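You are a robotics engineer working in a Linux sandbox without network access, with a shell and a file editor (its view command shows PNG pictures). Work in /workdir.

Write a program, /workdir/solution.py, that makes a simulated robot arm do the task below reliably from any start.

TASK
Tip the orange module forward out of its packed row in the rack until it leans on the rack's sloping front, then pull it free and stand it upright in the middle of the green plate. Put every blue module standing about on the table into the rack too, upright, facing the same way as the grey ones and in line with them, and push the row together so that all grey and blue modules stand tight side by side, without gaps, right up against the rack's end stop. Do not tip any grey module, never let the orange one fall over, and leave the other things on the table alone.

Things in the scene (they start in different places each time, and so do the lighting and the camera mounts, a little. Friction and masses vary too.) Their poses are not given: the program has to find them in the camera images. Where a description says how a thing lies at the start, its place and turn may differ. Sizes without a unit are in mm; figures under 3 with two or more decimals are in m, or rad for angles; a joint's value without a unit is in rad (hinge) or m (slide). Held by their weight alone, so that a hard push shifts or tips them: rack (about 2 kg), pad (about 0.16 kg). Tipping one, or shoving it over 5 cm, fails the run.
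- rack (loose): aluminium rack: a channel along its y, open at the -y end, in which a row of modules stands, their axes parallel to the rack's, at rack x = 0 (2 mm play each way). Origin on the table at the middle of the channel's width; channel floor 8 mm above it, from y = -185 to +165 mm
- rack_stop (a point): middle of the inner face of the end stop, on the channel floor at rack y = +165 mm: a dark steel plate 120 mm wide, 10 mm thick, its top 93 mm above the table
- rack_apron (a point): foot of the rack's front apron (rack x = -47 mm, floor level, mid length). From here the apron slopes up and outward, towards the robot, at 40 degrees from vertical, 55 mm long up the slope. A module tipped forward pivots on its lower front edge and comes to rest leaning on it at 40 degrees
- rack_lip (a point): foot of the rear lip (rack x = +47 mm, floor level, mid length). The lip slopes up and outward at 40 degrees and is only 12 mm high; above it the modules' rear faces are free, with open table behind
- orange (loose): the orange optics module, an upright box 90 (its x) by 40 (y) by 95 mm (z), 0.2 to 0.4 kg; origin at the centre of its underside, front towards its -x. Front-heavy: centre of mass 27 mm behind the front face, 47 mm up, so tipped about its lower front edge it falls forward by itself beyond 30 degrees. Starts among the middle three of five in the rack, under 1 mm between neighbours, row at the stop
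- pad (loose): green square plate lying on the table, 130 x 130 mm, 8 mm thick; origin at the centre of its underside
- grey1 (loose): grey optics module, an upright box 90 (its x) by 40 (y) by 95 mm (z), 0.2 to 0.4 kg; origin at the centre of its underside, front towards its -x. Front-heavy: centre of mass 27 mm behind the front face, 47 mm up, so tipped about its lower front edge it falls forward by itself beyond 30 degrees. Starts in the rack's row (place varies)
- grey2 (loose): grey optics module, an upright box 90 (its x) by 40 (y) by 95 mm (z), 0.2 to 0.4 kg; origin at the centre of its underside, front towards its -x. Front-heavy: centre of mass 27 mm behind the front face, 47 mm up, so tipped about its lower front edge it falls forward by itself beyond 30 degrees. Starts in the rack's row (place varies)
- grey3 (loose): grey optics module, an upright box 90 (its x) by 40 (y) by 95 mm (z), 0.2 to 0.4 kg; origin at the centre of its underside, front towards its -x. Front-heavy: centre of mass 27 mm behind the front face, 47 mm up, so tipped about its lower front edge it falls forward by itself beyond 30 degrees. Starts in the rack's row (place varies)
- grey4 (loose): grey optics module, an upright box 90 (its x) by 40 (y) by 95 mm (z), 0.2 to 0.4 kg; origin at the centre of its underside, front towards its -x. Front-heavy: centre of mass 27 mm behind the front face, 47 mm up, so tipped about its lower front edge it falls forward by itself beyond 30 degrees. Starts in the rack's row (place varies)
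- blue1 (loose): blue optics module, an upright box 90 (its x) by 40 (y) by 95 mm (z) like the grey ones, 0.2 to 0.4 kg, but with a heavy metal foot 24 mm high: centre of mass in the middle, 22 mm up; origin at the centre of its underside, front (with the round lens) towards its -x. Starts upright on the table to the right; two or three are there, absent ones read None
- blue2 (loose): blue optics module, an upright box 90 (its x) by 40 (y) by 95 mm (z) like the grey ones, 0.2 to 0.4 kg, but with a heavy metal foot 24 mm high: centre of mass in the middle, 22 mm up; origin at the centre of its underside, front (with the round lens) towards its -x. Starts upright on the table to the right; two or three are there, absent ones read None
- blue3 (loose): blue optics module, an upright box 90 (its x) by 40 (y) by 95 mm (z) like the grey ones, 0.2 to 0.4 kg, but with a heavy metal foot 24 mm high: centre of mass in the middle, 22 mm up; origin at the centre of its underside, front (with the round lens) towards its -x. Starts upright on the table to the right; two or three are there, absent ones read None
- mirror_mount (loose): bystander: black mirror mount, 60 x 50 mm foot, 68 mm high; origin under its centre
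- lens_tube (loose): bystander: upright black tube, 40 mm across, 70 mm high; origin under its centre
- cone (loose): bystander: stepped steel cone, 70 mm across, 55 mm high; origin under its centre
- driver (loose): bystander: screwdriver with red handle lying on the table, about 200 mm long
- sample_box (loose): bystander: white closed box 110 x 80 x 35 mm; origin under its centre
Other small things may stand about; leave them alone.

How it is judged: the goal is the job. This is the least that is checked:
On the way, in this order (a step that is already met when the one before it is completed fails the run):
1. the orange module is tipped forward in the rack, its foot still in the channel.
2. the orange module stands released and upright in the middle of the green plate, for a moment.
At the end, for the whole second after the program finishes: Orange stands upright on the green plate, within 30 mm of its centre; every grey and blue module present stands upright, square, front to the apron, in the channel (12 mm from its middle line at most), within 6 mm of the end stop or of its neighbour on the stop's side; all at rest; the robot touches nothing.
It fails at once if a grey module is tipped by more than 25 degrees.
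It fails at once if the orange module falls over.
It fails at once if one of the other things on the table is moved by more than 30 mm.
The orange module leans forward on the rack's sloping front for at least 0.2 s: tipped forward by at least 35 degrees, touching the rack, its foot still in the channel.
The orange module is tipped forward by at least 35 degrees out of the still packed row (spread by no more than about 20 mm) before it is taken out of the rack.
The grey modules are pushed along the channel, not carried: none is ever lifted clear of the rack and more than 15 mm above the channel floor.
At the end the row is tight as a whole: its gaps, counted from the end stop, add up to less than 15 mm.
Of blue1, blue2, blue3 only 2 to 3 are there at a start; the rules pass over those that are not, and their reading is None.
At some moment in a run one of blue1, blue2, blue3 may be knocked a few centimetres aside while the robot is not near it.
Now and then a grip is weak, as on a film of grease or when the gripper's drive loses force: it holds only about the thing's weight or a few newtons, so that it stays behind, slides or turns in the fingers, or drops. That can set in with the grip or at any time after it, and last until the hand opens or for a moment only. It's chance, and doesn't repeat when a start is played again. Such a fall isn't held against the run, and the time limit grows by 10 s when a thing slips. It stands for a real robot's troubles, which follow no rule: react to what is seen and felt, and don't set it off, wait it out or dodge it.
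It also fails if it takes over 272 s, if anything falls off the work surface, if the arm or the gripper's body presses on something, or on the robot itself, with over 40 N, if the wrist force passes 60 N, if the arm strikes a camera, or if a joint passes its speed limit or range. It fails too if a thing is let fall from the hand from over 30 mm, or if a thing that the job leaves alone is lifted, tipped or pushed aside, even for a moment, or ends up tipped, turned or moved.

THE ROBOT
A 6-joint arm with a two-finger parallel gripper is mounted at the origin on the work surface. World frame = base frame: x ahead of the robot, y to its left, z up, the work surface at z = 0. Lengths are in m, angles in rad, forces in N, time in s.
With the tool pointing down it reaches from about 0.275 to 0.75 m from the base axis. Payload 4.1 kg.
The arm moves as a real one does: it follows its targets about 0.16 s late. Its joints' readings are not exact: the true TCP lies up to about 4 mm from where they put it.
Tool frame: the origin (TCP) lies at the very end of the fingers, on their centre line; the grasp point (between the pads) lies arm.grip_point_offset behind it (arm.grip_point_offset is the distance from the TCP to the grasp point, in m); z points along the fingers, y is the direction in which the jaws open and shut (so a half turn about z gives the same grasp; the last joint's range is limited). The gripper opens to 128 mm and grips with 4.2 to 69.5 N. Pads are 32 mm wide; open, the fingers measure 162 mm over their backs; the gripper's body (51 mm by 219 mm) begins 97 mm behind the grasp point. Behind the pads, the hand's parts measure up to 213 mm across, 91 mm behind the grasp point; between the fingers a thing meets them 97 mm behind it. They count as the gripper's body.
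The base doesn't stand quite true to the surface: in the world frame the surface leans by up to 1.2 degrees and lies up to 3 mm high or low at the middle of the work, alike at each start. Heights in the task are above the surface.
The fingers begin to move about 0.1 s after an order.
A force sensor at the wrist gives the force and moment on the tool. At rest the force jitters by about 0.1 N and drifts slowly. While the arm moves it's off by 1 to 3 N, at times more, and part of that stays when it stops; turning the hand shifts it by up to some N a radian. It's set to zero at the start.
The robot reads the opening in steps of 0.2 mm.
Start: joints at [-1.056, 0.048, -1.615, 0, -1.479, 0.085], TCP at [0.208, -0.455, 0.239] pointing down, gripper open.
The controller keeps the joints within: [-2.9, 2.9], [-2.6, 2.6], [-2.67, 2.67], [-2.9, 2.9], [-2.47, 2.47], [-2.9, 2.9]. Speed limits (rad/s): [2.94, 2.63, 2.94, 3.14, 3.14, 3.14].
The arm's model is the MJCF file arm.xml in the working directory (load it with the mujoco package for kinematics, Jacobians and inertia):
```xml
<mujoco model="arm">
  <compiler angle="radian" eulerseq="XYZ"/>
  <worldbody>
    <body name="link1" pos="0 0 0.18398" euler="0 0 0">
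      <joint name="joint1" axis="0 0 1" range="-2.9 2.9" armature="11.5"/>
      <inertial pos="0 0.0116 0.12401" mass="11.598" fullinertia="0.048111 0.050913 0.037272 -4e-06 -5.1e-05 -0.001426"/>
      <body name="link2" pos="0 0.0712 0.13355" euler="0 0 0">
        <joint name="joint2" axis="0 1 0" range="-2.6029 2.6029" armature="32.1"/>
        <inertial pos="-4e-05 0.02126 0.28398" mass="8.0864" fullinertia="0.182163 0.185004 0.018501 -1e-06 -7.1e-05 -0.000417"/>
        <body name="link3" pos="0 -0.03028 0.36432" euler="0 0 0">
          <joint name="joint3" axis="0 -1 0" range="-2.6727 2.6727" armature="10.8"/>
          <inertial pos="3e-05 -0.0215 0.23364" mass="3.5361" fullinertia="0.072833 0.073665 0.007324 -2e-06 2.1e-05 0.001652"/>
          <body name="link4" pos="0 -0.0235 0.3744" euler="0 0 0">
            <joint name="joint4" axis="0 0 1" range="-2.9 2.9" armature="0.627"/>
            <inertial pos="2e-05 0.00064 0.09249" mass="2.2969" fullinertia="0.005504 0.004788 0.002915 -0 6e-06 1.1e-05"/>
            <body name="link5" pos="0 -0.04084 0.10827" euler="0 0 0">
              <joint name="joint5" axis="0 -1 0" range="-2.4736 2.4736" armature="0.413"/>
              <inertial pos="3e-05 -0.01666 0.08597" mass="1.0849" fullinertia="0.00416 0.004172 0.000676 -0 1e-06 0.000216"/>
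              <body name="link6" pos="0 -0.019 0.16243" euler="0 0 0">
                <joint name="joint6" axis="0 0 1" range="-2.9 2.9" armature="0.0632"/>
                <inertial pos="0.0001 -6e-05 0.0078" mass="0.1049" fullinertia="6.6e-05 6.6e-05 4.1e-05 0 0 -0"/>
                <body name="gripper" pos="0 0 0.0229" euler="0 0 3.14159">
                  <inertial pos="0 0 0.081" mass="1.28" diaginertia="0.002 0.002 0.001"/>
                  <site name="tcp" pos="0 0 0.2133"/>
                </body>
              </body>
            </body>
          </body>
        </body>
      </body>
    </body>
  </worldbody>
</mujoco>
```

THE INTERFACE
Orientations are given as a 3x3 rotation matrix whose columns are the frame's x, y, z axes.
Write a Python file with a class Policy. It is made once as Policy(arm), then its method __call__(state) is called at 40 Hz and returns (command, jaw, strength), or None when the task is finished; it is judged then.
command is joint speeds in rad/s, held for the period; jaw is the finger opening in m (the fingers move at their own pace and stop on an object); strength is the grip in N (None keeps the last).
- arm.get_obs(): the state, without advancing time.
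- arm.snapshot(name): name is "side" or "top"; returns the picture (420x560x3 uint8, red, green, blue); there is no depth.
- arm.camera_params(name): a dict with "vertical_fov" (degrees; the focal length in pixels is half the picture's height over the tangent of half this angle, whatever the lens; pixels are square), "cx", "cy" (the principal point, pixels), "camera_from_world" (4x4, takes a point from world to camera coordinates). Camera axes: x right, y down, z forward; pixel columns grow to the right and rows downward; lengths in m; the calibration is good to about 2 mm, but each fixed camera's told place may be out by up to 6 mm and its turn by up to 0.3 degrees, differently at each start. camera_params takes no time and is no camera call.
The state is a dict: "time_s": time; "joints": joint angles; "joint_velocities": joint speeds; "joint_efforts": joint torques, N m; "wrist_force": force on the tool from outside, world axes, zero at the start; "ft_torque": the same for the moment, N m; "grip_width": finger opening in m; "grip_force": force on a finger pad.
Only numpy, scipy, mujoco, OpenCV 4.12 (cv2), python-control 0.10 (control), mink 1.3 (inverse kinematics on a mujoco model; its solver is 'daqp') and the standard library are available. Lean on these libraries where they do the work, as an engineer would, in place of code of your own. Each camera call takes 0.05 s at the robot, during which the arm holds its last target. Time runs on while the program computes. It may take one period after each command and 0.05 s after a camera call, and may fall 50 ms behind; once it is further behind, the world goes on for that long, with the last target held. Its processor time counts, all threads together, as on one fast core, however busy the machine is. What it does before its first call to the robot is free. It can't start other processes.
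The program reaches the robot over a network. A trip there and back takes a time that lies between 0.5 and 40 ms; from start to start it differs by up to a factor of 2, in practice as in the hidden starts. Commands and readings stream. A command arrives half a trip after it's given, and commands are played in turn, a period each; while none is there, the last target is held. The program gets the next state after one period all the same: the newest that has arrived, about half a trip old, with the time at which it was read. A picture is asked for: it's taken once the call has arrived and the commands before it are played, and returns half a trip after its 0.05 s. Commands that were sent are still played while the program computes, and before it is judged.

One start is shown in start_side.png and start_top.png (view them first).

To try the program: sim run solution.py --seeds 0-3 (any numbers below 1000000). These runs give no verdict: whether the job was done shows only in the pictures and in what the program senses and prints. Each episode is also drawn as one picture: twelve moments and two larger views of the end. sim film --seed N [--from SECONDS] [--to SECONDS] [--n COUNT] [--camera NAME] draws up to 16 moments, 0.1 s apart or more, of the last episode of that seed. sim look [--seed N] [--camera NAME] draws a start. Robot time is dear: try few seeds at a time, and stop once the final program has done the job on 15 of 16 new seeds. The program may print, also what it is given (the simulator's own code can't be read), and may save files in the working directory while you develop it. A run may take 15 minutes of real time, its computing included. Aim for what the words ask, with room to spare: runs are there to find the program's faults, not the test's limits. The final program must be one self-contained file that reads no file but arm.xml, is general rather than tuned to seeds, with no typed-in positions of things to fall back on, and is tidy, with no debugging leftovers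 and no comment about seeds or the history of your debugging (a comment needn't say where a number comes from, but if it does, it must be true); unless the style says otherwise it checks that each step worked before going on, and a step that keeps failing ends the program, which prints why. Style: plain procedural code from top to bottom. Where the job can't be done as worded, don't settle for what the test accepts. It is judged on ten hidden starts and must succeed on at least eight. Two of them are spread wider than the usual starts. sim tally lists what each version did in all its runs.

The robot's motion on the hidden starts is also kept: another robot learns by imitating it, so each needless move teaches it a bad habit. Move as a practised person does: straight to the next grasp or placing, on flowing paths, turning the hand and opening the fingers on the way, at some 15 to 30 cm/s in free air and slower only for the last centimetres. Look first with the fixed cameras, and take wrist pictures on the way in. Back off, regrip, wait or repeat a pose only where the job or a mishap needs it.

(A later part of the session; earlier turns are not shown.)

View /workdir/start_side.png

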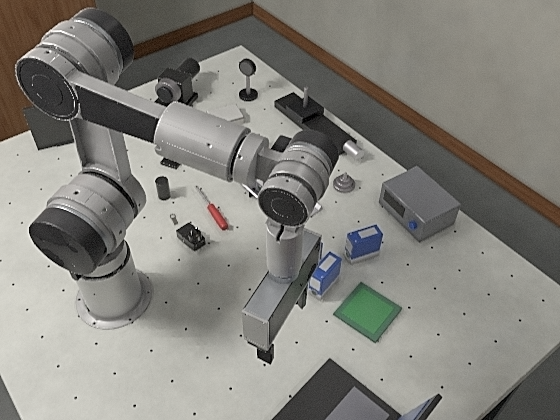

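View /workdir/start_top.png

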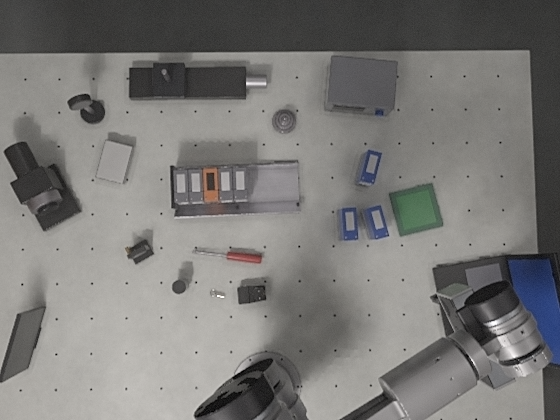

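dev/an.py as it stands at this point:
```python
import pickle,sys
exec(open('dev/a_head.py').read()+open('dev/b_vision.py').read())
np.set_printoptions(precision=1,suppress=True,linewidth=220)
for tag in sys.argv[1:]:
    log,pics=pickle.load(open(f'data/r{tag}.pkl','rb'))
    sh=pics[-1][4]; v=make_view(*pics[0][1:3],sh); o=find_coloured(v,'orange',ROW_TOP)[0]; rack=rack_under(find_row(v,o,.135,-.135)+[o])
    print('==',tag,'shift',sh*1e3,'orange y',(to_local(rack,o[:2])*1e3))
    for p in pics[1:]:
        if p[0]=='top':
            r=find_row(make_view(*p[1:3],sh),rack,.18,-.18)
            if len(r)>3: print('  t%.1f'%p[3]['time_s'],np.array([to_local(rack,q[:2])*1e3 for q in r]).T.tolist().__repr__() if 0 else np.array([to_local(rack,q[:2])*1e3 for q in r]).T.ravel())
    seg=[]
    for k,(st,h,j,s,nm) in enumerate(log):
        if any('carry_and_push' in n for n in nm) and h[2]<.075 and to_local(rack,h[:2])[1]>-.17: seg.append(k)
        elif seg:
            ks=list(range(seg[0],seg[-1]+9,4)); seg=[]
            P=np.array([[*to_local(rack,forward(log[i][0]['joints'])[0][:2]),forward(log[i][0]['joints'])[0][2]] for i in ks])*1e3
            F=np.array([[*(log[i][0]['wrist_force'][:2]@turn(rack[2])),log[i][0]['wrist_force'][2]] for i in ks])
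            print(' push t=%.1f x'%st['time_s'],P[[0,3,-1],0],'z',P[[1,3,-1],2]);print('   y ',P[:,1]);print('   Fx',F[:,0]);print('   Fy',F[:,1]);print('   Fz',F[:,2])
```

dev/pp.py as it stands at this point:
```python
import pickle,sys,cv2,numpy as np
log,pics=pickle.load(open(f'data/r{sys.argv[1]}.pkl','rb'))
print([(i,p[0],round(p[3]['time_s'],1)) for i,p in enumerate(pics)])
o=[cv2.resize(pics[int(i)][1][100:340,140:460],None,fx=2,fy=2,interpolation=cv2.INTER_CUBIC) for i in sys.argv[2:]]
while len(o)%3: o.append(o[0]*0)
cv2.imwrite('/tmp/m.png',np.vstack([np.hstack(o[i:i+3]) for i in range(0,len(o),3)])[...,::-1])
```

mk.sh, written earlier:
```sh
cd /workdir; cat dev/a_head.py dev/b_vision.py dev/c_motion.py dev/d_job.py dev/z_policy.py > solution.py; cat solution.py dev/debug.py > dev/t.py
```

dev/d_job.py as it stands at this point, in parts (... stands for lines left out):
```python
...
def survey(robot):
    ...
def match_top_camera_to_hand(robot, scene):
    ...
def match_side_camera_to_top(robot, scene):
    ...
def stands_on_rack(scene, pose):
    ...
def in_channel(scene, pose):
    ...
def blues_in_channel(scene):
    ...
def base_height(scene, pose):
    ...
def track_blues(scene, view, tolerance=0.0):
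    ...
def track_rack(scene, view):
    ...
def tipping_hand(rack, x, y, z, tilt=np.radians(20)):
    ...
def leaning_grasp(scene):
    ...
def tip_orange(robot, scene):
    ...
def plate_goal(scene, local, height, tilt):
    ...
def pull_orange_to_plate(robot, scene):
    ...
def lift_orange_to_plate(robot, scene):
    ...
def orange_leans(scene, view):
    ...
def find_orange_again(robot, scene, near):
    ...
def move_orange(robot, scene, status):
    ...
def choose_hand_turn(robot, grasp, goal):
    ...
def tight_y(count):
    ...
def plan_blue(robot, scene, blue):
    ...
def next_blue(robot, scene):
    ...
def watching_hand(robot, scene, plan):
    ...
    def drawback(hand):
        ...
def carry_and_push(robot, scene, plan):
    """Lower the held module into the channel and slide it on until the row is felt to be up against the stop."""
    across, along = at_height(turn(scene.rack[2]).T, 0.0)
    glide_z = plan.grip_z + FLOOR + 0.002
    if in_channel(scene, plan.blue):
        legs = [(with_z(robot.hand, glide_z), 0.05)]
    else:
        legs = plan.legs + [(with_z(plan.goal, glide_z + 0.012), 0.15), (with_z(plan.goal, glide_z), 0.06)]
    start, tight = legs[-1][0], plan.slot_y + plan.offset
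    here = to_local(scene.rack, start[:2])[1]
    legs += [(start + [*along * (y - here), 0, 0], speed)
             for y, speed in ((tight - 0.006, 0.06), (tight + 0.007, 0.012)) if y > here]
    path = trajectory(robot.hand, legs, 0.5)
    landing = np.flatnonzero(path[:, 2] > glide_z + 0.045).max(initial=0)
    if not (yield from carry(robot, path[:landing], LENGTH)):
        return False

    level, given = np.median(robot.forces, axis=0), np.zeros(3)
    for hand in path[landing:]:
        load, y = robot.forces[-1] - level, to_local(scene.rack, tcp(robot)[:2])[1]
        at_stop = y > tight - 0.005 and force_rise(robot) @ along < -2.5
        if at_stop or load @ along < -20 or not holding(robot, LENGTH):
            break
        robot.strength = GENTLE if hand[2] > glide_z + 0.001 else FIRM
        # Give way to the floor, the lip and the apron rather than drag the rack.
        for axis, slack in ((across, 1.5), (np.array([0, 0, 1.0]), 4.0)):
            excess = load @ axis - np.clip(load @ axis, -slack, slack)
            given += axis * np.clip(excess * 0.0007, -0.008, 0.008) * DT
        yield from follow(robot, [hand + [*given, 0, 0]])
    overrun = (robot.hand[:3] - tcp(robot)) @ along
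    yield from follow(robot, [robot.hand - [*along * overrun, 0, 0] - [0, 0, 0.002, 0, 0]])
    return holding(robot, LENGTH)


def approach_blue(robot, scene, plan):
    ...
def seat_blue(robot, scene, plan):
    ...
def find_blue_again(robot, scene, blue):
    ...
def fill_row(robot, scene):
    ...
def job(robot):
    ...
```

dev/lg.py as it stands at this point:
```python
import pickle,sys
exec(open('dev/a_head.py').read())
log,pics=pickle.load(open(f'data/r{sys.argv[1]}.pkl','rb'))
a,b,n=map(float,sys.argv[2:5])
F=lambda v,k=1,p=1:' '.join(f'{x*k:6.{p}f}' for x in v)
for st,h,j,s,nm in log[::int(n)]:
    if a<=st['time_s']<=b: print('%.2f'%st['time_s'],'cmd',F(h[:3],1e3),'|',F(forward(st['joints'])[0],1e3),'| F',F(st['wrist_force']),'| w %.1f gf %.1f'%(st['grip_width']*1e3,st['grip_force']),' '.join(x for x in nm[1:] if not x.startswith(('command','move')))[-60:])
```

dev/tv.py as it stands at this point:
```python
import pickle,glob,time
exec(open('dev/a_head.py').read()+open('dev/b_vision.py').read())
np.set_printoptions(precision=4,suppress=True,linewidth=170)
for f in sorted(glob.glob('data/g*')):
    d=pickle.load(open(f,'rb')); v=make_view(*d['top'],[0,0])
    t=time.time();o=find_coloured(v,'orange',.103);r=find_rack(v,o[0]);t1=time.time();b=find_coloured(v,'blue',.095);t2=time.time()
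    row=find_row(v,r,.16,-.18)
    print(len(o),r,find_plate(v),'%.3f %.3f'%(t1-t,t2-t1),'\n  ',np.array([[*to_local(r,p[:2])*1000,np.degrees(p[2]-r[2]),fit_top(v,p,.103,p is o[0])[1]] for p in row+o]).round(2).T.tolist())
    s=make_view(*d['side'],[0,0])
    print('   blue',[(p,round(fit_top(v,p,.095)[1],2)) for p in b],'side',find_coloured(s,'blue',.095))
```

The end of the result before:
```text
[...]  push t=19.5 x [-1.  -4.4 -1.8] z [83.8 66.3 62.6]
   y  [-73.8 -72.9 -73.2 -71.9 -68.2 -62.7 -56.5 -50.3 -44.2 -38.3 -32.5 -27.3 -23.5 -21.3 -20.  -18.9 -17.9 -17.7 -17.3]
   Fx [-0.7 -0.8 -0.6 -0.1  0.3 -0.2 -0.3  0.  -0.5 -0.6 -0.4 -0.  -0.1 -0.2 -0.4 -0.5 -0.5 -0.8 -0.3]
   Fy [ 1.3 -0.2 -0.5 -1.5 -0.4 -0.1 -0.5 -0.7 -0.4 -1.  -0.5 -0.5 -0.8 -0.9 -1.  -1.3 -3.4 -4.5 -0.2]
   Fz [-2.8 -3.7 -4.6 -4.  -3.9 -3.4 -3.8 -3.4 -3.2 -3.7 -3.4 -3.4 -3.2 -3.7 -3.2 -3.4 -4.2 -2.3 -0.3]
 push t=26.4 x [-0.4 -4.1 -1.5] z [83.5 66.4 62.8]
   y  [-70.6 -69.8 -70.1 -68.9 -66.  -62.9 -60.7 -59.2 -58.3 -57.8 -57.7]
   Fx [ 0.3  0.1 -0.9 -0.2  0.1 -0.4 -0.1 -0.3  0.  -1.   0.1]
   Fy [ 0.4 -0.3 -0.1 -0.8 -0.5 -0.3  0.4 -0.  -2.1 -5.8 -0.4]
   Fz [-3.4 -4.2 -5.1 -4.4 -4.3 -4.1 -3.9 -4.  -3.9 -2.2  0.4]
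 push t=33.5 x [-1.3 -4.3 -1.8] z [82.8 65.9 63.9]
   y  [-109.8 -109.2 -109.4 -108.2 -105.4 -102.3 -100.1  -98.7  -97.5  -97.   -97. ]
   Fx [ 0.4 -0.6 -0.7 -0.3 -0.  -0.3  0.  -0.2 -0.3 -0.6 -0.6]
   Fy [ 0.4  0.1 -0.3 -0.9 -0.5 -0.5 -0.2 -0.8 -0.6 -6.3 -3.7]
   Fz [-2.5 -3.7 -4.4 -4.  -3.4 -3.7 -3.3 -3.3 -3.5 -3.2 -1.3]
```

```bash
cd /workdir; python dev/lg.py 34288 29.2 33.2 3 | cut -c1-125
```

```text
29.22 cmd  451.8 -345.3   52.3 |  450.7 -344.5   63.9 | F   -0.4   -2.3   -0.8 | w 110.0 gf 0.0 fill_row:831 seat_blue:790 fo
29.29 cmd  451.8 -345.3   52.0 |  450.5 -344.5   56.5 | F   -1.2   -1.9   -0.7 | w 110.0 gf 0.0 fill_row:831 seat_blue:790 fo
29.43 cmd  451.8 -345.3   52.0 |  451.5 -345.2   52.2 | F   -0.7   -1.7    0.2 | w 110.0 gf 0.0 fill_row:831 seat_blue:794 aw
29.51 cmd  451.8 -345.3   52.0 |  452.2 -345.7   52.6 | F   -0.9   -1.4   -0.1 | w 109.7 gf 0.0 fill_row:831 seat_blue:794 aw
29.58 cmd  451.8 -345.3   52.0 |  452.6 -345.9   53.1 | F   -1.1   -1.3   -0.0 | w 100.1 gf 0.0 fill_row:831 seat_blue:794 aw
29.66 cmd  451.8 -345.3   52.0 |  452.8 -346.0   53.4 | F   -1.0   -1.5   -2.1 | w 90.2 gf 29.9 fill_row:831 seat_blue:794 aw
29.73 cmd  451.8 -345.3   52.2 |  452.8 -346.0   53.3 | F   -0.7   -1.5   -2.4 | w 90.2 gf 29.9 ow:831 seat_blue:797 carry_an
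29.81 cmd  451.8 -345.3   53.4 |  452.8 -346.1   53.4 | F   -0.7   -1.4   -2.3 | w 90.2 gf 29.9 ow:831 seat_blue:797 carry_an
29.88 cmd  451.8 -345.3   56.9 |  452.8 -346.1   53.4 | F   -0.8   -1.5   -2.4 | w 90.2 gf 29.9 ow:831 seat_blue:797 carry_an
29.96 cmd  451.8 -345.3   63.6 |  452.5 -345.8   53.4 | F   -0.3   -1.4   -3.0 | w 90.2 gf 29.9 ow:831 seat_blue:797 carry_an
30.03 cmd  451.8 -345.3   73.0 |  451.3 -345.0   54.8 | F   -0.7   -1.8   -3.5 | w 90.2 gf 29.9 ow:831 seat_blue:797 carry_an
30.11 cmd  451.8 -345.3   83.8 |  450.7 -344.6   59.4 | F   -1.4   -1.7   -3.3 | w 90.2 gf 29.9 ow:831 seat_blue:797 carry_an
30.18 cmd  452.5 -344.3   94.4 |  451.0 -344.7   67.7 | F   -0.7   -2.0   -2.6 | w 90.2 gf 29.9 ow:831 seat_blue:797 carry_an
30.26 cmd  454.8 -340.5  103.0 |  452.1 -345.3   78.8 | F   -0.5   -1.1   -3.2 | w 90.2 gf 29.9 ow:831 seat_blue:797 carry_an
30.33 cmd  459.7 -332.5  108.6 |  453.5 -345.6   90.7 | F   -1.0   -2.4   -2.1 | w 90.2 gf 29.9 ow:831 seat_blue:797 carry_an
30.41 cmd  467.3 -320.4  111.2 |  455.9 -343.8  101.1 | F   -0.5   -3.1   -1.5 | w 90.2 gf 29.9 ow:831 seat_blue:797 carry_an
30.48 cmd  476.5 -305.4  112.0 |  460.0 -337.9  108.3 | F   -1.5   -2.8   -1.4 | w 90.2 gf 29.9 ow:831 seat_blue:797 carry_an
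30.56 cmd  486.4 -289.6  112.0 |  466.0 -327.6  112.0 | F   -1.5   -3.3   -1.4 | w 90.2 gf 29.9 ow:831 seat_blue:797 carry_an
30.63 cmd  496.3 -273.6  112.0 |  474.1 -314.2  113.7 | F   -2.2   -2.7   -2.8 | w 90.2 gf 29.9 ow:831 seat_blue:797 carry_an
30.71 cmd  506.1 -257.7  112.0 |  483.3 -298.9  114.2 | F   -1.9   -1.7   -1.9 | w 90.2 gf 29.9 ow:831 seat_blue:797 carry_an
30.78 cmd  516.0 -241.8  112.0 |  492.7 -282.6  114.1 | F   -1.1   -0.5   -2.8 | w 90.2 gf 29.9 ow:831 seat_blue:797 carry_an
30.86 cmd  525.9 -225.8  112.0 |  502.2 -266.3  114.0 | F   -1.7   -1.0   -2.4 | w 90.2 gf 29.9 ow:831 seat_blue:797 carry_an
30.93 cmd  535.8 -209.9  112.0 |  512.1 -250.2  114.2 | F   -1.1   -1.9   -1.9 | w 90.2 gf 29.9 ow:831 seat_blue:797 carry_an
31.01 cmd  545.7 -194.0  112.0 |  522.0 -234.3  114.4 | F   -1.3   -1.0   -2.6 | w 90.2 gf 29.9 ow:831 seat_blue:797 carry_an
31.08 cmd  555.5 -178.0  112.0 |  532.0 -218.3  114.4 | F   -0.5   -1.8   -2.0 | w 90.2 gf 29.9 ow:831 seat_blue:797 carry_an
31.16 cmd  565.3 -162.1  112.0 |  541.9 -202.3  114.4 | F   -1.2   -1.1   -2.8 | w 90.2 gf 29.9 ow:831 seat_blue:797 carry_an
31.23 cmd  574.3 -146.3  112.0 |  551.7 -186.2  114.3 | F   -0.3   -0.6   -2.6 | w 90.2 gf 29.9 ow:831 seat_blue:797 carry_an
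31.31 cmd  581.5 -130.7  112.0 |  561.5 -170.2  114.3 | F   -0.4   -0.6   -3.2 | w 90.2 gf 29.9 ow:831 seat_blue:797 carry_an
31.38 cmd  586.5 -115.4  112.0 |  570.8 -154.3  114.2 | F   -0.7   -1.4   -2.9 | w 90.2 gf 29.9 ow:831 seat_blue:797 carry_an
31.46 cmd  589.5 -100.3  112.0 |  579.0 -138.5  114.0 | F   -1.1   -1.0   -1.5 | w 90.2 gf 29.9 ow:831 seat_blue:797 carry_an
31.53 cmd  591.4  -85.4  112.0 |  585.2 -123.0  113.6 | F   -0.1   -1.3   -1.5 | w 89.9 gf 24.0 ow:831 seat_blue:797 carry_an
31.61 cmd  593.1  -70.4  112.0 |  589.3 -107.7  113.3 | F   -0.6   -1.7   -1.9 | w 89.9 gf 21.5 ow:831 seat_blue:797 carry_an
31.68 cmd  594.8  -55.5  112.0 |  591.8  -92.5  113.2 | F   -0.5   -0.8   -2.3 | w 89.9 gf 30.0 ow:831 seat_blue:797 carry_an
31.76 cmd  596.4  -41.1  111.6 |  593.7  -77.6  113.4 | F   -1.0   -0.5   -2.0 | w 89.9 gf 30.0 ow:831 seat_blue:797 carry_an
31.83 cmd  597.8  -28.6  109.8 |  595.5  -62.7  113.6 | F   -0.5   -0.6   -2.5 | w 89.9 gf 30.0 ow:831 seat_blue:797 carry_an
31.91 cmd  598.9  -19.6  105.3 |  596.9  -48.1  113.5 | F   -0.8   -1.3   -2.8 | w 89.9 gf 10.0 fill_row:831 seat_blue:797 ca
31.98 cmd  599.4  -14.8   97.8 |  598.3  -34.7  112.8 | F   -1.3   -0.5   -2.0 | w 89.9 gf 10.0 fill_row:831 seat_blue:797 ca
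32.06 cmd  599.6  -13.1   88.6 |  600.6  -24.2  110.2 | F   -0.8    0.2   -1.0 | w 89.9 gf 10.0 fill_row:831 seat_blue:797 ca
32.13 cmd  599.6  -12.9   79.8 |  601.9  -17.5  104.2 | F   -0.8   -0.1   -0.9 | w 89.9 gf 10.0 fill_row:831 seat_blue:797 ca
32.21 cmd  599.6  -12.8   72.8 |  601.5  -14.4   94.9 | F   -0.5   -0.9   -2.1 | w 89.9 gf 10.0 fill_row:831 seat_blue:797 ca
32.28 cmd  599.7  -12.0   68.0 |  599.9  -13.8   84.3 | F   -0.7   -1.1   -3.3 | w 89.9 gf 10.0 fill_row:831 seat_blue:797 ca
32.36 cmd  599.9  -10.5   65.2 |  598.4  -13.9   75.2 | F   -1.1   -1.6   -3.5 | w 89.9 gf 10.0 fill_row:831 seat_blue:797 ca
32.43 cmd  600.2   -8.5   63.9 |  598.0  -13.6   68.9 | F   -1.6   -2.2   -3.1 | w 89.9 gf 30.1 fill_row:831 seat_blue:797 ca
32.51 cmd  600.3   -6.5   63.8 |  599.0  -12.9   66.9 | F  -11.6   -1.0   43.7 | w 89.9 gf 30.0 fill_row:831 seat_blue:797 ca
32.58 cmd  600.4   -5.1   64.4 |  600.7  -11.5   67.0 | F   -4.3   -4.5   18.7 | w 89.9 gf 30.0 fill_row:831 seat_blue:797 ca
32.66 cmd  600.5   -4.1   65.0 |  601.4   -9.9   67.0 | F   -3.0   -6.7   24.4 | w 89.9 gf 30.0 fill_row:831 seat_blue:797 ca
32.73 cmd  600.6   -3.2   65.6 |  601.8   -8.4   67.1 | F   -2.1   -6.0   21.4 | w 89.9 gf 30.0 fill_row:831 seat_blue:797 ca
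32.81 cmd  600.7   -2.3   66.2 |  602.0   -7.1   67.1 | F   -1.4   -5.1   14.6 | w 89.9 gf 30.0 fill_row:831 seat_blue:797 ca
32.88 cmd  600.8   -1.4   66.6 |  602.1   -5.9   67.1 | F   -1.2   -4.3    9.7 | w 89.9 gf 30.0 fill_row:831 seat_blue:797 ca
32.96 cmd  601.0   -0.5   66.9 |  602.2   -4.9   67.2 | F   -1.0   -3.4    4.7 | w 89.9 gf 30.0 fill_row:831 seat_blue:797 ca
33.03 cmd  601.1    0.4   66.9 |  602.1   -3.6   67.2 | F   -0.8   -2.2    0.7 | w 89.9 gf 30.0 fill_row:831 seat_blue:797 ca
33.11 cmd  600.7   -2.3   64.9 |  601.8   -2.5   67.2 | F   -1.0  -10.7   -1.5 | w 89.9 gf 30.0 fill_row:831 seat_blue:797 ca
33.18 cmd  600.7   -2.3   64.9 |  601.5   -2.0   67.1 | F   -1.4   -8.2    0.5 | w 89.9 gf 30.0 fill_row:831 seat_blue:806 aw
```

```bash
cd /workdir; python - <<'E'
s=open('dev/d_job.py').read()
i=s.index("    level, given = np.median");j=s.index("    overrun = (robot.hand")
s=s[:i]+'''    level, given, step = np.median(robot.forces, axis=0), np.zeros(3), landing
    for _ in range(len(path) + round(2.0 / DT)):
        load, position = robot.forces[-1] - level, tcp(robot)
        near = to_local(scene.rack, position[:2])[1] > tight - 0.005
        at_stop = near and load[2] < 8 and force_rise(robot) @ along < -2.5
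        if at_stop or step == len(path) or load @ along < -20 or not holding(robot, LENGTH):
            break
        # A module that has slid down in the fingers lands early; the gentle grip lets it slide back up.
        gliding = position[2] < glide_z + given[2] + 0.0025 and load[2] < 8
        robot.strength = FIRM if gliding else GENTLE
        # Give way to the floor, the lip and the apron rather than drag the rack.
        for axis, slack in ((across, 1.5), (np.array([0, 0, 1.0]), 3.0)):
            excess = load @ axis - np.clip(load @ axis, -slack, slack)
            given += axis * np.clip(excess * 0.0007, -0.008, 0.008) * DT
        yield from follow(robot, [path[step] + [*given, 0, 0]])
        if load[2] < 8 or path[step, 2] > glide_z + 0.002:
            step += 1
'''+s[j:]
open('dev/d_job.py','w').write(s)
E
cat >> dev/debug.py <<'E'
_P2=Policy
class Policy(_P2):
    last=-9
    def __call__(self,state):
        r=super().__call__(state)
        if len(self.log)>12 and self.log[-1][2]==0 and any('carry' in n for n in self.log[-1][4]):
            lo=min(l[3] for l in self.log[-12:])
            if state['grip_force']<0.85*lo and state['time_s']>self.last+1.5:
                self.last=state['time_s']; print('  grip dip t=%.2f gf=%.1f w=%.1f'%(state['time_s'],state['grip_force'],state['grip_width']*1e3))
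        return r
E
sh dev/mk.sh; sim run dev/t.py --seeds 4-11 | grep -v drawn | sed 's/peaks (.*limit): //'
```

```text
seed 4: ran (34.9 s, 0.22 s of it while the program computed)
  {'wrist_N': 7.84, 'joint_speed': 0.47}
  printed:
    A blue module is not where it was; looking for it.
    Done: 6 modules in the row, widest gap 0.0 mm.
    log 20327
seed 5: ran (38.61 s, 0.24 s of it while the program computed)
  {'wrist_N': 11.48, 'joint_speed': 0.42}
  printed:
    Done: 7 modules in the row, widest gap 0.2 mm.
    log 11188
seed 6: ran (29.77 s, 0.08 s of it while the program computed)
  {'wrist_N': 12.42, 'joint_speed': 0.46}
  printed:
    Done: 6 modules in the row, widest gap 0.3 mm.
    log 75358
seed 7: ran (43.33 s, 0.15 s of it while the program computed)
  {'wrist_N': 9.56, 'joint_speed': 0.44}
  printed:
      moved [ 0.5894 -0.0109 -0.0721] [ 0.5872 -0.022  -0.0842] top
    The row is not yet whole and tight.
    Done: 7 modules in the row, widest gap 0.1 mm.
    log 66408
seed 8: ran (30.56 s, 0.19 s of it while the program computed)
  {'wrist_N': 8.28, 'joint_speed': 0.44}
  printed:
    Done: 6 modules in the row, widest gap 0.3 mm.
    log 14
seed 9: ran (37.53 s, 0.07 s of it while the program computed)
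  {'wrist_N': 11.62, 'joint_speed': 0.42}
  printed:
      grip dip t=25.18 gf=25.1 w=89.9
    Done: 7 modules in the row, widest gap 0.3 mm.
    log 5146
seed 10: ran (30.39 s, 0.12 s of it while the program computed)
  {'wrist_N': 8.81, 'joint_speed': 0.43}
  printed:
      moved [ 0.394  -0.1852  0.0944] [ 0.4354 -0.1933  0.0876] top
    Done: 6 modules in the row, widest gap 0.2 mm.
    log 51751
seed 11: ran (30.87 s, 0.06 s of it while the program computed)
  {'wrist_N': 9.05, 'joint_speed': 0.44}
  printed:
    Done: 6 modules in the row, widest gap 0.2 mm.
    log 32451
8 run
```

```bash
cd /workdir; python dev/an.py 66408 5146; python dev/pp.py 20327 3 4 5 6 7 8
```

View /tmp/m.png

```text
== 66408 shift [4.8 2.2] orange y [ -0.7 104.3]
  t7.5 [  0.6   0.3   0.    0.1 145.   63.7  23.3 -17.2]
  t15.8 [  0.4   0.2  -0.    0.1 145.2  63.3  23.3 -17.2]
  t23.3 [  0.3  -0.2  -0.2  -0.2   1.4 146.8 106.6  66.7  26.8 -13.4]
  t30.6 [  0.4  -0.1  -0.1  -0.2   1.4   1.9 146.8 106.7  66.8  26.9 -13.3 -53.2]
  t36.2 [   0.4   -0.2   -0.2   -0.3    1.4    1.8   -1.4  146.8  106.7   66.8   26.9  -13.3  -53.2 -104.4]
  t41.9 [  0.7  -0.1  -0.   -0.2   1.4   1.8   0.3 147.2 107.2  67.2  27.3 -12.8 -52.9 -93. ]
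 push t=20.1 x [-1.5 -4.3 -2.2] z [82.8 66.  62.9]
   y  [-72.6 -72.  -72.3 -70.9 -67.1 -61.5 -55.5 -49.3 -43.2 -37.3 -31.5 -26.6 -23.2 -21.2 -20.  -18.8 -17.6 -16.3 -14.9 -14.9]
   Fx [-1.  -0.6 -0.7 -0.5 -0.7 -0.2 -0.7 -0.2  0.3 -0.2 -0.3 -1.  -0.9 -0.9 -0.6 -0.8 -0.7 -0.7 -0.4 -1. ]
   Fy [ 0.8 -0.1 -0.1 -0.5 -0.6 -0.1 -2.5 -1.9 -2.1 -2.  -1.9 -1.8 -1.3 -1.7 -1.8 -1.6 -1.7 -2.7 -4.3 -2.1]
   Fz [-2.4 -3.3 -3.9 -4.4 -3.4 -2.6 -2.7 -3.1 -3.4 -3.1 -3.2 -3.6 -3.6 -3.2 -3.6 -3.8 -3.9 -3.4 -2.1 -0.8]
 push t=27.1 x [-1.1 -4.1 -1.9] z [82.8 66.1 63. ]
   y  [-69.1 -68.3 -68.5 -67.3 -64.5 -61.5 -59.4 -57.9 -56.8 -55.7 -54.4 -53.9 -53.9]
   Fx [-0.1 -0.5 -1.  -1.  -0.6 -0.2 -0.4 -0.4 -0.6 -0.3 -0.5 -1.2 -1.1]
   Fy [ 1.2 -0.5 -0.7 -0.2 -0.2 -0.2 -0.4 -0.3  0.1 -0.5 -0.4 -5.2 -3.1]
   Fz [-4.1 -4.7 -5.3 -4.2 -3.9 -4.  -3.4 -3.8 -4.1 -3.9 -3.9 -2.6 -1.2]
 push t=34.3 x [-1.1 -4.1 -2. ] z [82.1 65.7 64. ]
   y  [-108.4 -107.9 -108.1 -106.8 -104.1 -101.2  -99.1  -97.8  -96.6  -95.5  -94.7  -94.6]
   Fx [-0.1  0.3 -0.3 -0.4 -0.9 -0.6 -1.  -0.8 -0.7 -0.6 -0.9 -1.3]
   Fy [ 0.2 -0.2 -0.5 -0.5 -0.4 -0.1 -0.2 -0.2 -0.2 -0.2 -3.6 -5.8]
   Fz [-2.2 -3.7 -3.8 -3.3 -2.7 -2.2 -2.4 -2.8 -2.7 -2.3 -1.7 -1.2]
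 push t=39.8 x [-3.  -3.1 -3.8] z [61.5 61.5 64. ]
   y  [-106.5 -106.4 -106.4 -106.2 -105.5 -103.8 -101.5  -99.5  -98.1  -97.   -95.9  -95.   -94.8]
   Fx [-0.9 -0.4 -0.2  0.   0.  -0.8 -0.8 -0.4 -0.8 -0.7 -0.9 -0.7 -2. ]
   Fy [-0.2 -0.5 -0.4 -0.6 -0.4 -0.4 -0.1 -0.1 -0.4 -0.4 -0.6 -6.8 -3. ]
   Fz [-2.3 -1.9 -0.7 -1.1 -0.3 -2.5 -2.4 -2.4 -2.9 -2.4 -2.2 -3.8 -0.1]
== 5146 shift [-4.2 -0.6] orange y [ 0.2 22.6]
  t7.4 [  0.2   0.1  -0.1  -0.1 144.9 104.   63.8 -17.7]
  t15.1 [  0.1   0.1  -0.1  -0.2 145.2 104.5  64.3 -18. ]
  t22.7 [ -0.1   0.   -0.1  -0.4   0.1 145.6 105.8  65.5  25.4 -14.7]
  t30.1 [ -0.1   0.   -0.1  -0.4  -0.    0.3 145.7 105.8  65.6  25.4 -14.7 -54.9]
  t36.1 [ -0.1   0.1  -0.1  -0.4  -0.    0.    0.1 145.7 105.8  65.5  25.5 -14.7 -54.4 -94.4]
 push t=19.4 x [-1.3 -4.2 -2. ] z [82.5 65.6 62.9]
   y  [-73.5 -72.8 -72.8 -71.3 -67.5 -61.8 -55.6 -49.5 -43.5 -37.5 -31.8 -26.7 -23.2 -21.2 -20.  -18.8 -17.6 -16.6 -16.3 -16.1]
   Fx [-0.4 -0.5 -0.9 -1.  -0.2 -1.2 -0.8 -1.1 -0.9 -1.2 -0.9 -0.7 -0.8 -0.8 -0.8 -0.7 -0.8 -0.1 -0.9 -0.8]
   Fy [ 0.7  0.4 -0.  -0.3 -0.1 -0.4 -0.4 -0.3 -1.1 -0.9 -0.5 -0.3 -0.3 -0.1 -0.5 -0.6 -1.  -2.6 -4.8  0.2]
   Fz [-1.7 -2.8 -3.8 -3.5 -2.5 -2.6 -2.2 -2.3 -2.2 -2.5 -2.6 -2.2 -2.5 -2.3 -2.4 -2.9 -2.9 -3.5 -1.1  0. ]
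 push t=26.6 x [-1.1 -4.3 -1.7] z [84.1 66.  63.8]
   y  [-70.6 -69.5 -69.6 -68.6 -65.9 -62.9 -60.7 -59.3 -58.2 -57.1 -56.8 -56.7]
   Fx [-1.   0.  -1.4 -0.8 -0.8 -0.5 -0.7 -0.7 -0.7 -0.6 -2.5 -1.9]
   Fy [ 0.7 -0.5 -0.3  0.1  0.4  0.4  0.6  0.1  0.  -2.2 -3.6  0.1]
   Fz [-1.7 -3.3 -4.2 -3.9 -2.9 -3.1 -2.9 -3.  -1.7 -2.3  8.4 -1.1]
 push t=34.2 x [-1.1 -4.  -2. ] z [82.4 65.6 63.5]
   y  [-110.4 -109.6 -109.6 -108.4 -105.7 -102.7 -100.5  -99.1  -98.   -96.8  -95.8  -95.6  -95.4]
   Fx [-0.7  0.  -0.7 -1.2 -0.6 -0.7 -0.6 -0.9 -0.7 -0.9 -0.8 -0.8 -1. ]
   Fy [ 0.1 -0.  -0.2 -0.3 -0.1  0.6  0.3  0.2  0.   0.2 -1.  -6.9  0.2]
   Fz [-2.  -3.3 -2.6 -3.6 -2.5 -2.6 -2.1 -2.1 -2.2 -2.5 -2.3 -2.8 -0.3]
[(0, 'top', 0.1), (1, 'top', 3.6), (2, 'top', 7.5), (3, 'side', 7.6), (4, 'side', 14.7), (5, 'top', 15.8), (6, 'top', 20.4), (7, 'side', 23.4), (8, 'top', 24.7), (9, 'top', 26.9), (10, 'top', 33.4)]
```

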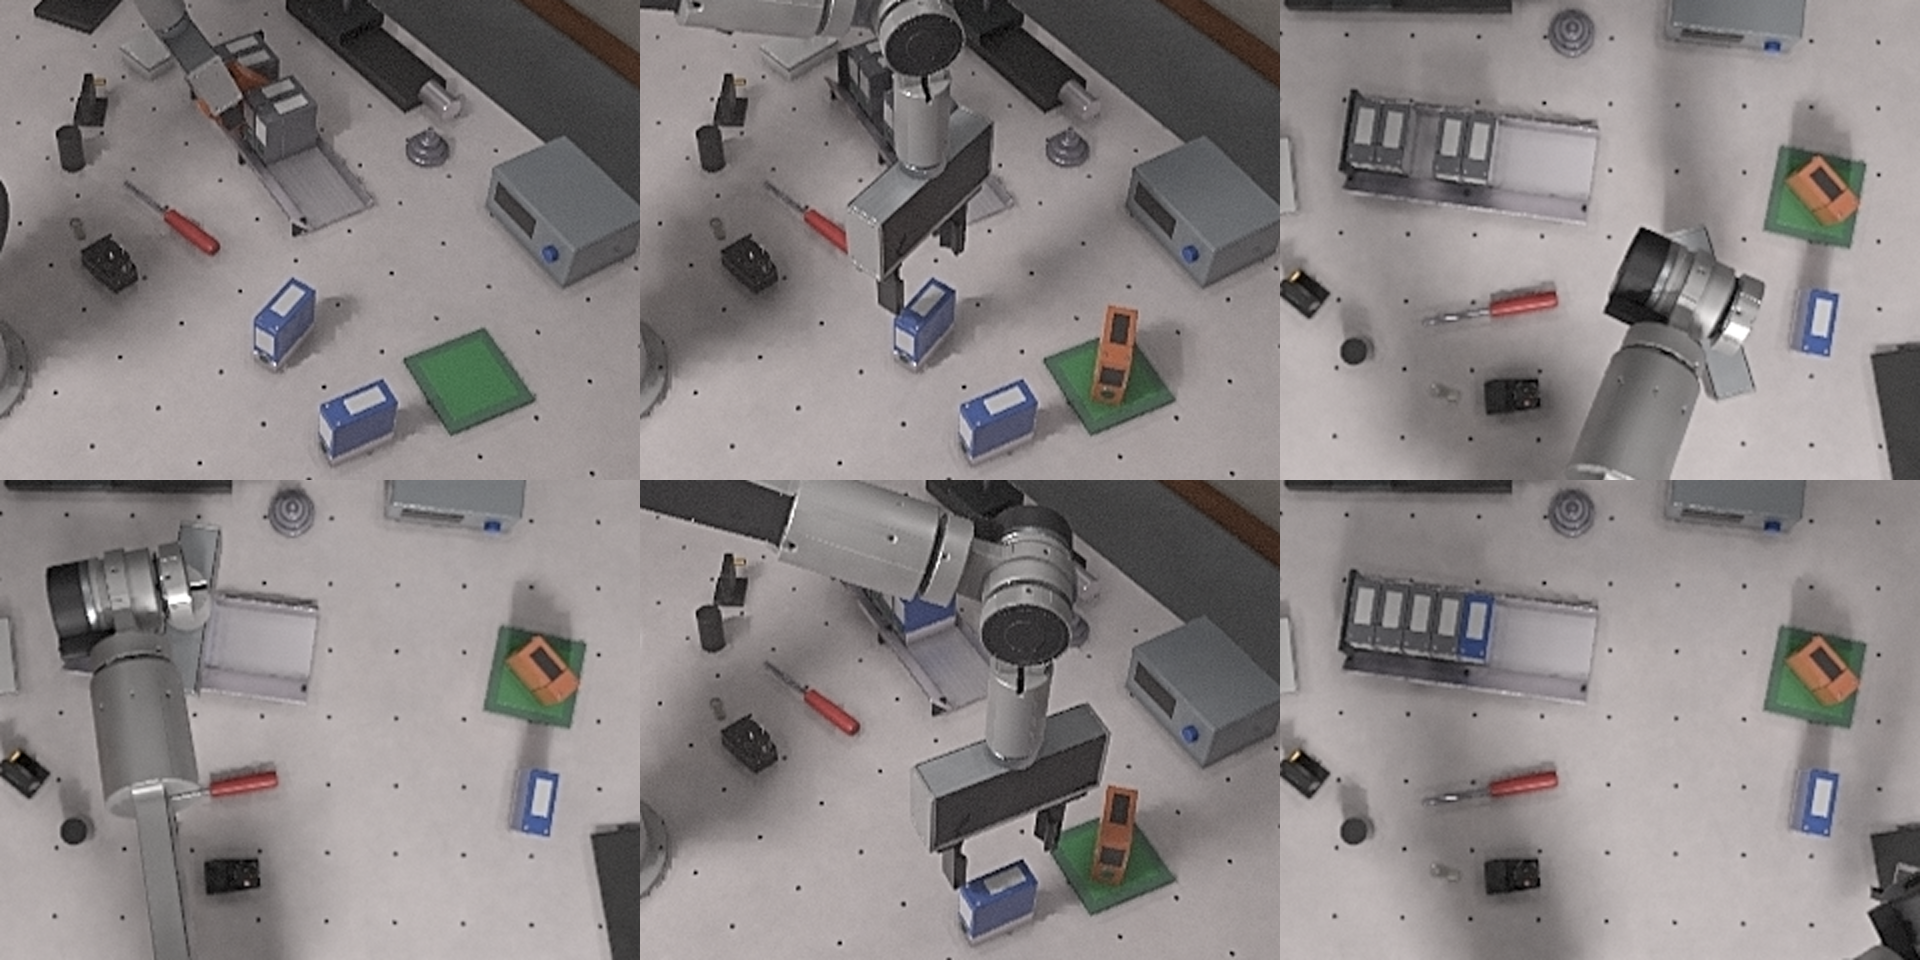

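```bash
cd /workdir; python dev/lg.py 66408 34.2 36.2 2 | cut -c1-105; sim film --seed 7 --from 34.2 --to 36.4 --n 12 --camera side; cat > dev/ms.py <<'E'
import pickle,sys,glob
exec(open('dev/a_head.py').read()+open('dev/b_vision.py').read())
np.set_printoptions(precision=2,suppress=True,linewidth=220)
for f in glob.glob('data/r*'):
    log,pics=pickle.load(open(f,'rb'))
    B=find_coloured(make_view(*pics[2][1:3],pics[2][4]),'blue',HEIGHT); o=[]
    for n,im,P,st,sh in pics[4:]:
        if n=='side':
            v=make_view(im,P,sh); p,R=forward(st['joints'])
            for ol in hand_outlines(v,p,R,st['grip_width']): cv2.fillConvexPoly(v.hidden,np.round(ol).astype(np.int32),1)
            v.hidden=cv2.dilate(v.hidden,np.ones((5,5)))
            b=min(B,key=lambda b:np.linalg.norm(b[:2]-p[:2])); q,m=fit_top(v,b,HEIGHT)
            bad=[fit_top(v,b+[.025*np.cos(a),.025*np.sin(a),0],HEIGHT) for a in np.arange(8)*np.pi/4]
            bad=max([mm for (qq,mm),a in zip(bad,np.arange(8)*np.pi/4) if np.linalg.norm(qq[:2]-b[:2]-[.025*np.cos(a),.025*np.sin(a)])<.008]+[0])
            o.append('m%.2f d%.1f y%.2f bad%.2f'%(m,1e3*np.linalg.norm(q[:2]-b[:2]),q[2]-b[2],bad))
    print(f,o)
E
python dev/ms.py
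```

```text
34.20 cmd  586.4  -10.5   63.3 |  587.2  -12.7   64.4 | F   -0.9   -0.5   -2.4 | w 89.9 gf 30.0 fill_row:
34.25 cmd  586.3  -12.2   61.3 |  587.2  -12.2   64.3 | F   -1.1   -3.4   -1.8 | w 89.9 gf 30.0 fill_row:
34.30 cmd  586.3  -12.2   61.3 |  587.2  -12.2   64.3 | F   -1.4   -5.2   -1.6 | w 89.9 gf 30.0 fill_row:
34.35 cmd  586.3  -12.2   61.3 |  587.2  -12.2   64.2 | F   -1.4   -6.0   -0.9 | w 89.9 gf 30.0 fill_row:
34.40 cmd  586.3  -12.2   61.3 |  587.3  -12.1   63.7 | F   -1.4   -3.4   -0.5 | w 90.2 gf 0.7 fill_row:8
34.45 cmd  586.3  -12.2   61.3 |  587.5  -11.9   63.1 | F   -0.6   -0.6   -0.3 | w 95.8 gf 0.0 fill_row:8
34.50 cmd  586.3  -12.2   61.4 |  587.4  -11.7   62.6 | F   -0.5   -0.3   -0.2 | w 104.1 gf 0.0 stand_cle
34.55 cmd  586.3  -12.2   61.6 |  587.2  -11.7   62.2 | F   -0.7   -0.3    0.1 | w 107.9 gf 0.0 stand_cle
34.60 cmd  586.3  -12.2   62.7 |  587.1  -11.7   62.0 | F   -0.5   -0.1   -0.1 | w 109.3 gf 0.0 stand_cle
34.65 cmd  586.3  -12.2   65.2 |  587.0  -11.8   61.9 | F   -0.7   -0.4   -0.0 | w 109.7 gf 0.0 stand_cle
34.70 cmd  586.3  -12.2   69.7 |  587.0  -11.9   61.9 | F   -0.6   -0.3    0.0 | w 110.0 gf 0.0 stand_cle
34.75 cmd  586.3  -12.2   76.2 |  586.7  -12.0   62.1 | F   -0.4   -0.2   -0.4 | w 110.0 gf 0.0 stand_cle
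34.80 cmd  586.3  -12.2   84.5 |  585.7  -12.1   63.1 | F   -1.1   -0.5   -0.7 | w 110.0 gf 0.0 stand_cle
34.85 cmd  586.3  -12.2   93.9 |  584.8  -12.2   65.8 | F   -0.6   -0.3   -1.4 | w 110.0 gf 0.0 stand_cle
34.90 cmd  586.2  -12.3  103.7 |  584.4  -12.2   70.6 | F   -0.5    0.0   -2.1 | w 110.0 gf 0.0 stand_cle
34.95 cmd  585.7  -13.2  113.1 |  584.6  -12.2   77.6 | F   -1.2   -0.1   -0.8 | w 110.0 gf 0.0 stand_cle
35.00 cmd  584.4  -15.5  121.5 |  585.3  -12.2   86.7 | F   -0.4    0.3   -0.2 | w 110.0 gf 0.0 stand_cle
35.05 cmd  581.8  -20.0  128.4 |  586.4  -12.3   96.8 | F   -0.0    0.2    0.1 | w 110.0 gf 0.0 stand_cle
35.10 cmd  577.8  -27.1  133.5 |  587.2  -12.9  107.2 | F   -0.3    0.3    1.3 | w 110.0 gf 0.0 stand_cle
35.15 cmd  572.6  -36.4  137.1 |  587.4  -14.4  116.9 | F    0.3    0.4    0.9 | w 110.0 gf 0.0 stand_cle
35.20 cmd  566.3  -47.3  139.5 |  586.5  -17.5  125.1 | F   -0.2    0.3    0.2 | w 110.0 gf 0.0 stand_cle
35.25 cmd  559.6  -59.2  141.3 |  583.9  -22.8  131.5 | F    0.9    0.8    0.6 | w 110.0 gf 0.0 stand_cle
35.30 cmd  552.8  -71.3  142.9 |  579.6  -30.5  136.1 | F   -0.4    1.0    1.5 | w 110.0 gf 0.0 stand_cle
35.35 cmd  545.9  -83.4  144.6 |  573.6  -40.2  138.9 | F    0.3    0.5    0.1 | w 110.0 gf 0.0 stand_cle
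35.40 cmd  539.1  -95.5  146.2 |  566.4  -51.3  140.8 | F    0.5    0.1   -0.1 | w 110.0 gf 0.0 stand_cle
35.45 cmd  532.2 -107.5  147.8 |  558.8  -63.0  142.3 | F   -0.6    0.0   -0.3 | w 110.0 gf 0.0 stand_cle
35.50 cmd  525.3 -119.6  149.4 |  551.4  -75.0  143.9 | F   -1.5   -0.8   -0.5 | w 110.0 gf 0.0 stand_cle
35.55 cmd  518.5 -131.7  151.0 |  544.2  -87.1  145.6 | F   -1.2    0.5   -0.3 | w 110.0 gf 0.0 stand_cle
35.60 cmd  511.6 -143.8  152.7 |  537.3  -99.3  147.4 | F   -0.4    0.6   -0.2 | w 110.0 gf 0.0 stand_cle
35.65 cmd  504.8 -155.9  154.3 |  530.5 -111.4  149.3 | F   -0.6    0.5    0.8 | w 110.0 gf 0.0 stand_cle
35.70 cmd  498.2 -167.5  155.8 |  523.7 -123.5  151.0 | F   -1.3   -0.2   -0.4 | w 110.0 gf 0.0 stand_cle
35.75 cmd  492.3 -177.9  157.2 |  516.9 -135.6  152.7 | F   -1.1    0.2   -1.1 | w 110.0 gf 0.0 stand_cle
35.80 cmd  487.5 -186.5  158.4 |  510.1 -147.6  154.3 | F   -1.3    0.7   -0.7 | w 110.0 gf 0.0 stand_cle
35.85 cmd  484.0 -192.6  159.2 |  503.4 -159.3  155.9 | F   -2.3   -0.2    0.4 | w 110.0 gf 0.0 stand_cle
35.90 cmd  481.9 -196.2  159.7 |  497.1 -170.3  157.4 | F   -1.7   -0.8   -0.0 | w 110.0 gf 0.0 stand_cle
35.95 cmd  480.9 -197.9  159.9 |  491.6 -179.9  158.7 | F   -1.2   -0.6    0.3 | w 110.0 gf 0.0 stand_cle
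36.00 cmd  480.7 -198.4  160.0 |  487.2 -187.7  159.9 | F   -2.0   -1.3   -0.9 | w 110.0 gf 0.0 stand_cle
36.05 cmd  480.6 -198.5  160.0 |  484.1 -193.3  160.7 | F   -1.9   -1.3   -0.7 | w 110.0 gf 0.0 stand_cle
36.10 cmd  480.6 -198.5  160.0 |  482.4 -196.7  161.1 | F   -0.9   -1.4    0.3 | w 110.0 gf 0.0 stand_cle
36.15 cmd  480.6 -198.5  160.0 |  481.6 -198.2  161.1 | F   -1.0   -1.0    0.3 | w 110.0 gf 0.0 stand_cle
picture: /workdir/pics/part_0_7.png
data/r32451.pkl ['m0.93 d0.2 y0.03 bad0.00', 'm0.93 d0.3 y0.02 bad0.00']
data/r14.pkl ['m0.94 d0.5 y0.01 bad0.00', 'm0.94 d0.5 y-0.01 bad0.00']
data/r51751.pkl ['m0.97 d0.3 y-0.02 bad0.21', 'm0.00 d14.6 y-0.37 bad0.31']
data/r75358.pkl ['m0.92 d0.7 y0.00 bad0.65', 'm0.96 d0.4 y-0.01 bad0.26']
data/r34288.pkl ['m0.97 d1.6 y-0.00 bad0.09', 'm0.97 d0.3 y0.01 bad0.00', 'm0.97 d0.5 y0.01 bad0.00']
data/r12563.pkl ['m0.94 d0.6 y0.00 bad0.25', 'm0.87 d0.9 y0.03 bad0.27', 'm0.94 d0.5 y0.00 bad0.21']
data/r5146.pkl ['m0.94 d1.9 y0.01 bad0.00', 'm0.94 d0.0 y0.02 bad0.22', 'm0.92 d0.4 y0.01 bad0.24']
data/r66408.pkl ['m0.91 d0.5 y0.00 bad0.29', 'm0.95 d0.6 y0.01 bad0.00', 'm0.94 d0.2 y0.02 bad0.22', 'm0.81 d42.6 y0.92 bad0.00']
data/r20327.pkl ['m0.90 d0.7 y0.03 bad0.00', 'm0.83 d1.7 y0.03 bad0.00']
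data/r26985.pkl ['m0.95 d0.6 y-0.00 bad0.00', 'm0.93 d0.5 y-0.01 bad0.22']
data/r11188.pkl ['m0.98 d1.9 y0.01 bad0.20', 'm0.96 d0.3 y0.01 bad0.23', 'm0.97 d0.4 y0.01 bad0.22']
data/r64861.pkl ['m0.96 d0.2 y-0.01 bad0.00', 'm0.92 d0.1 y0.00 bad0.00']
```

View /workdir/pics/part_0_7.png

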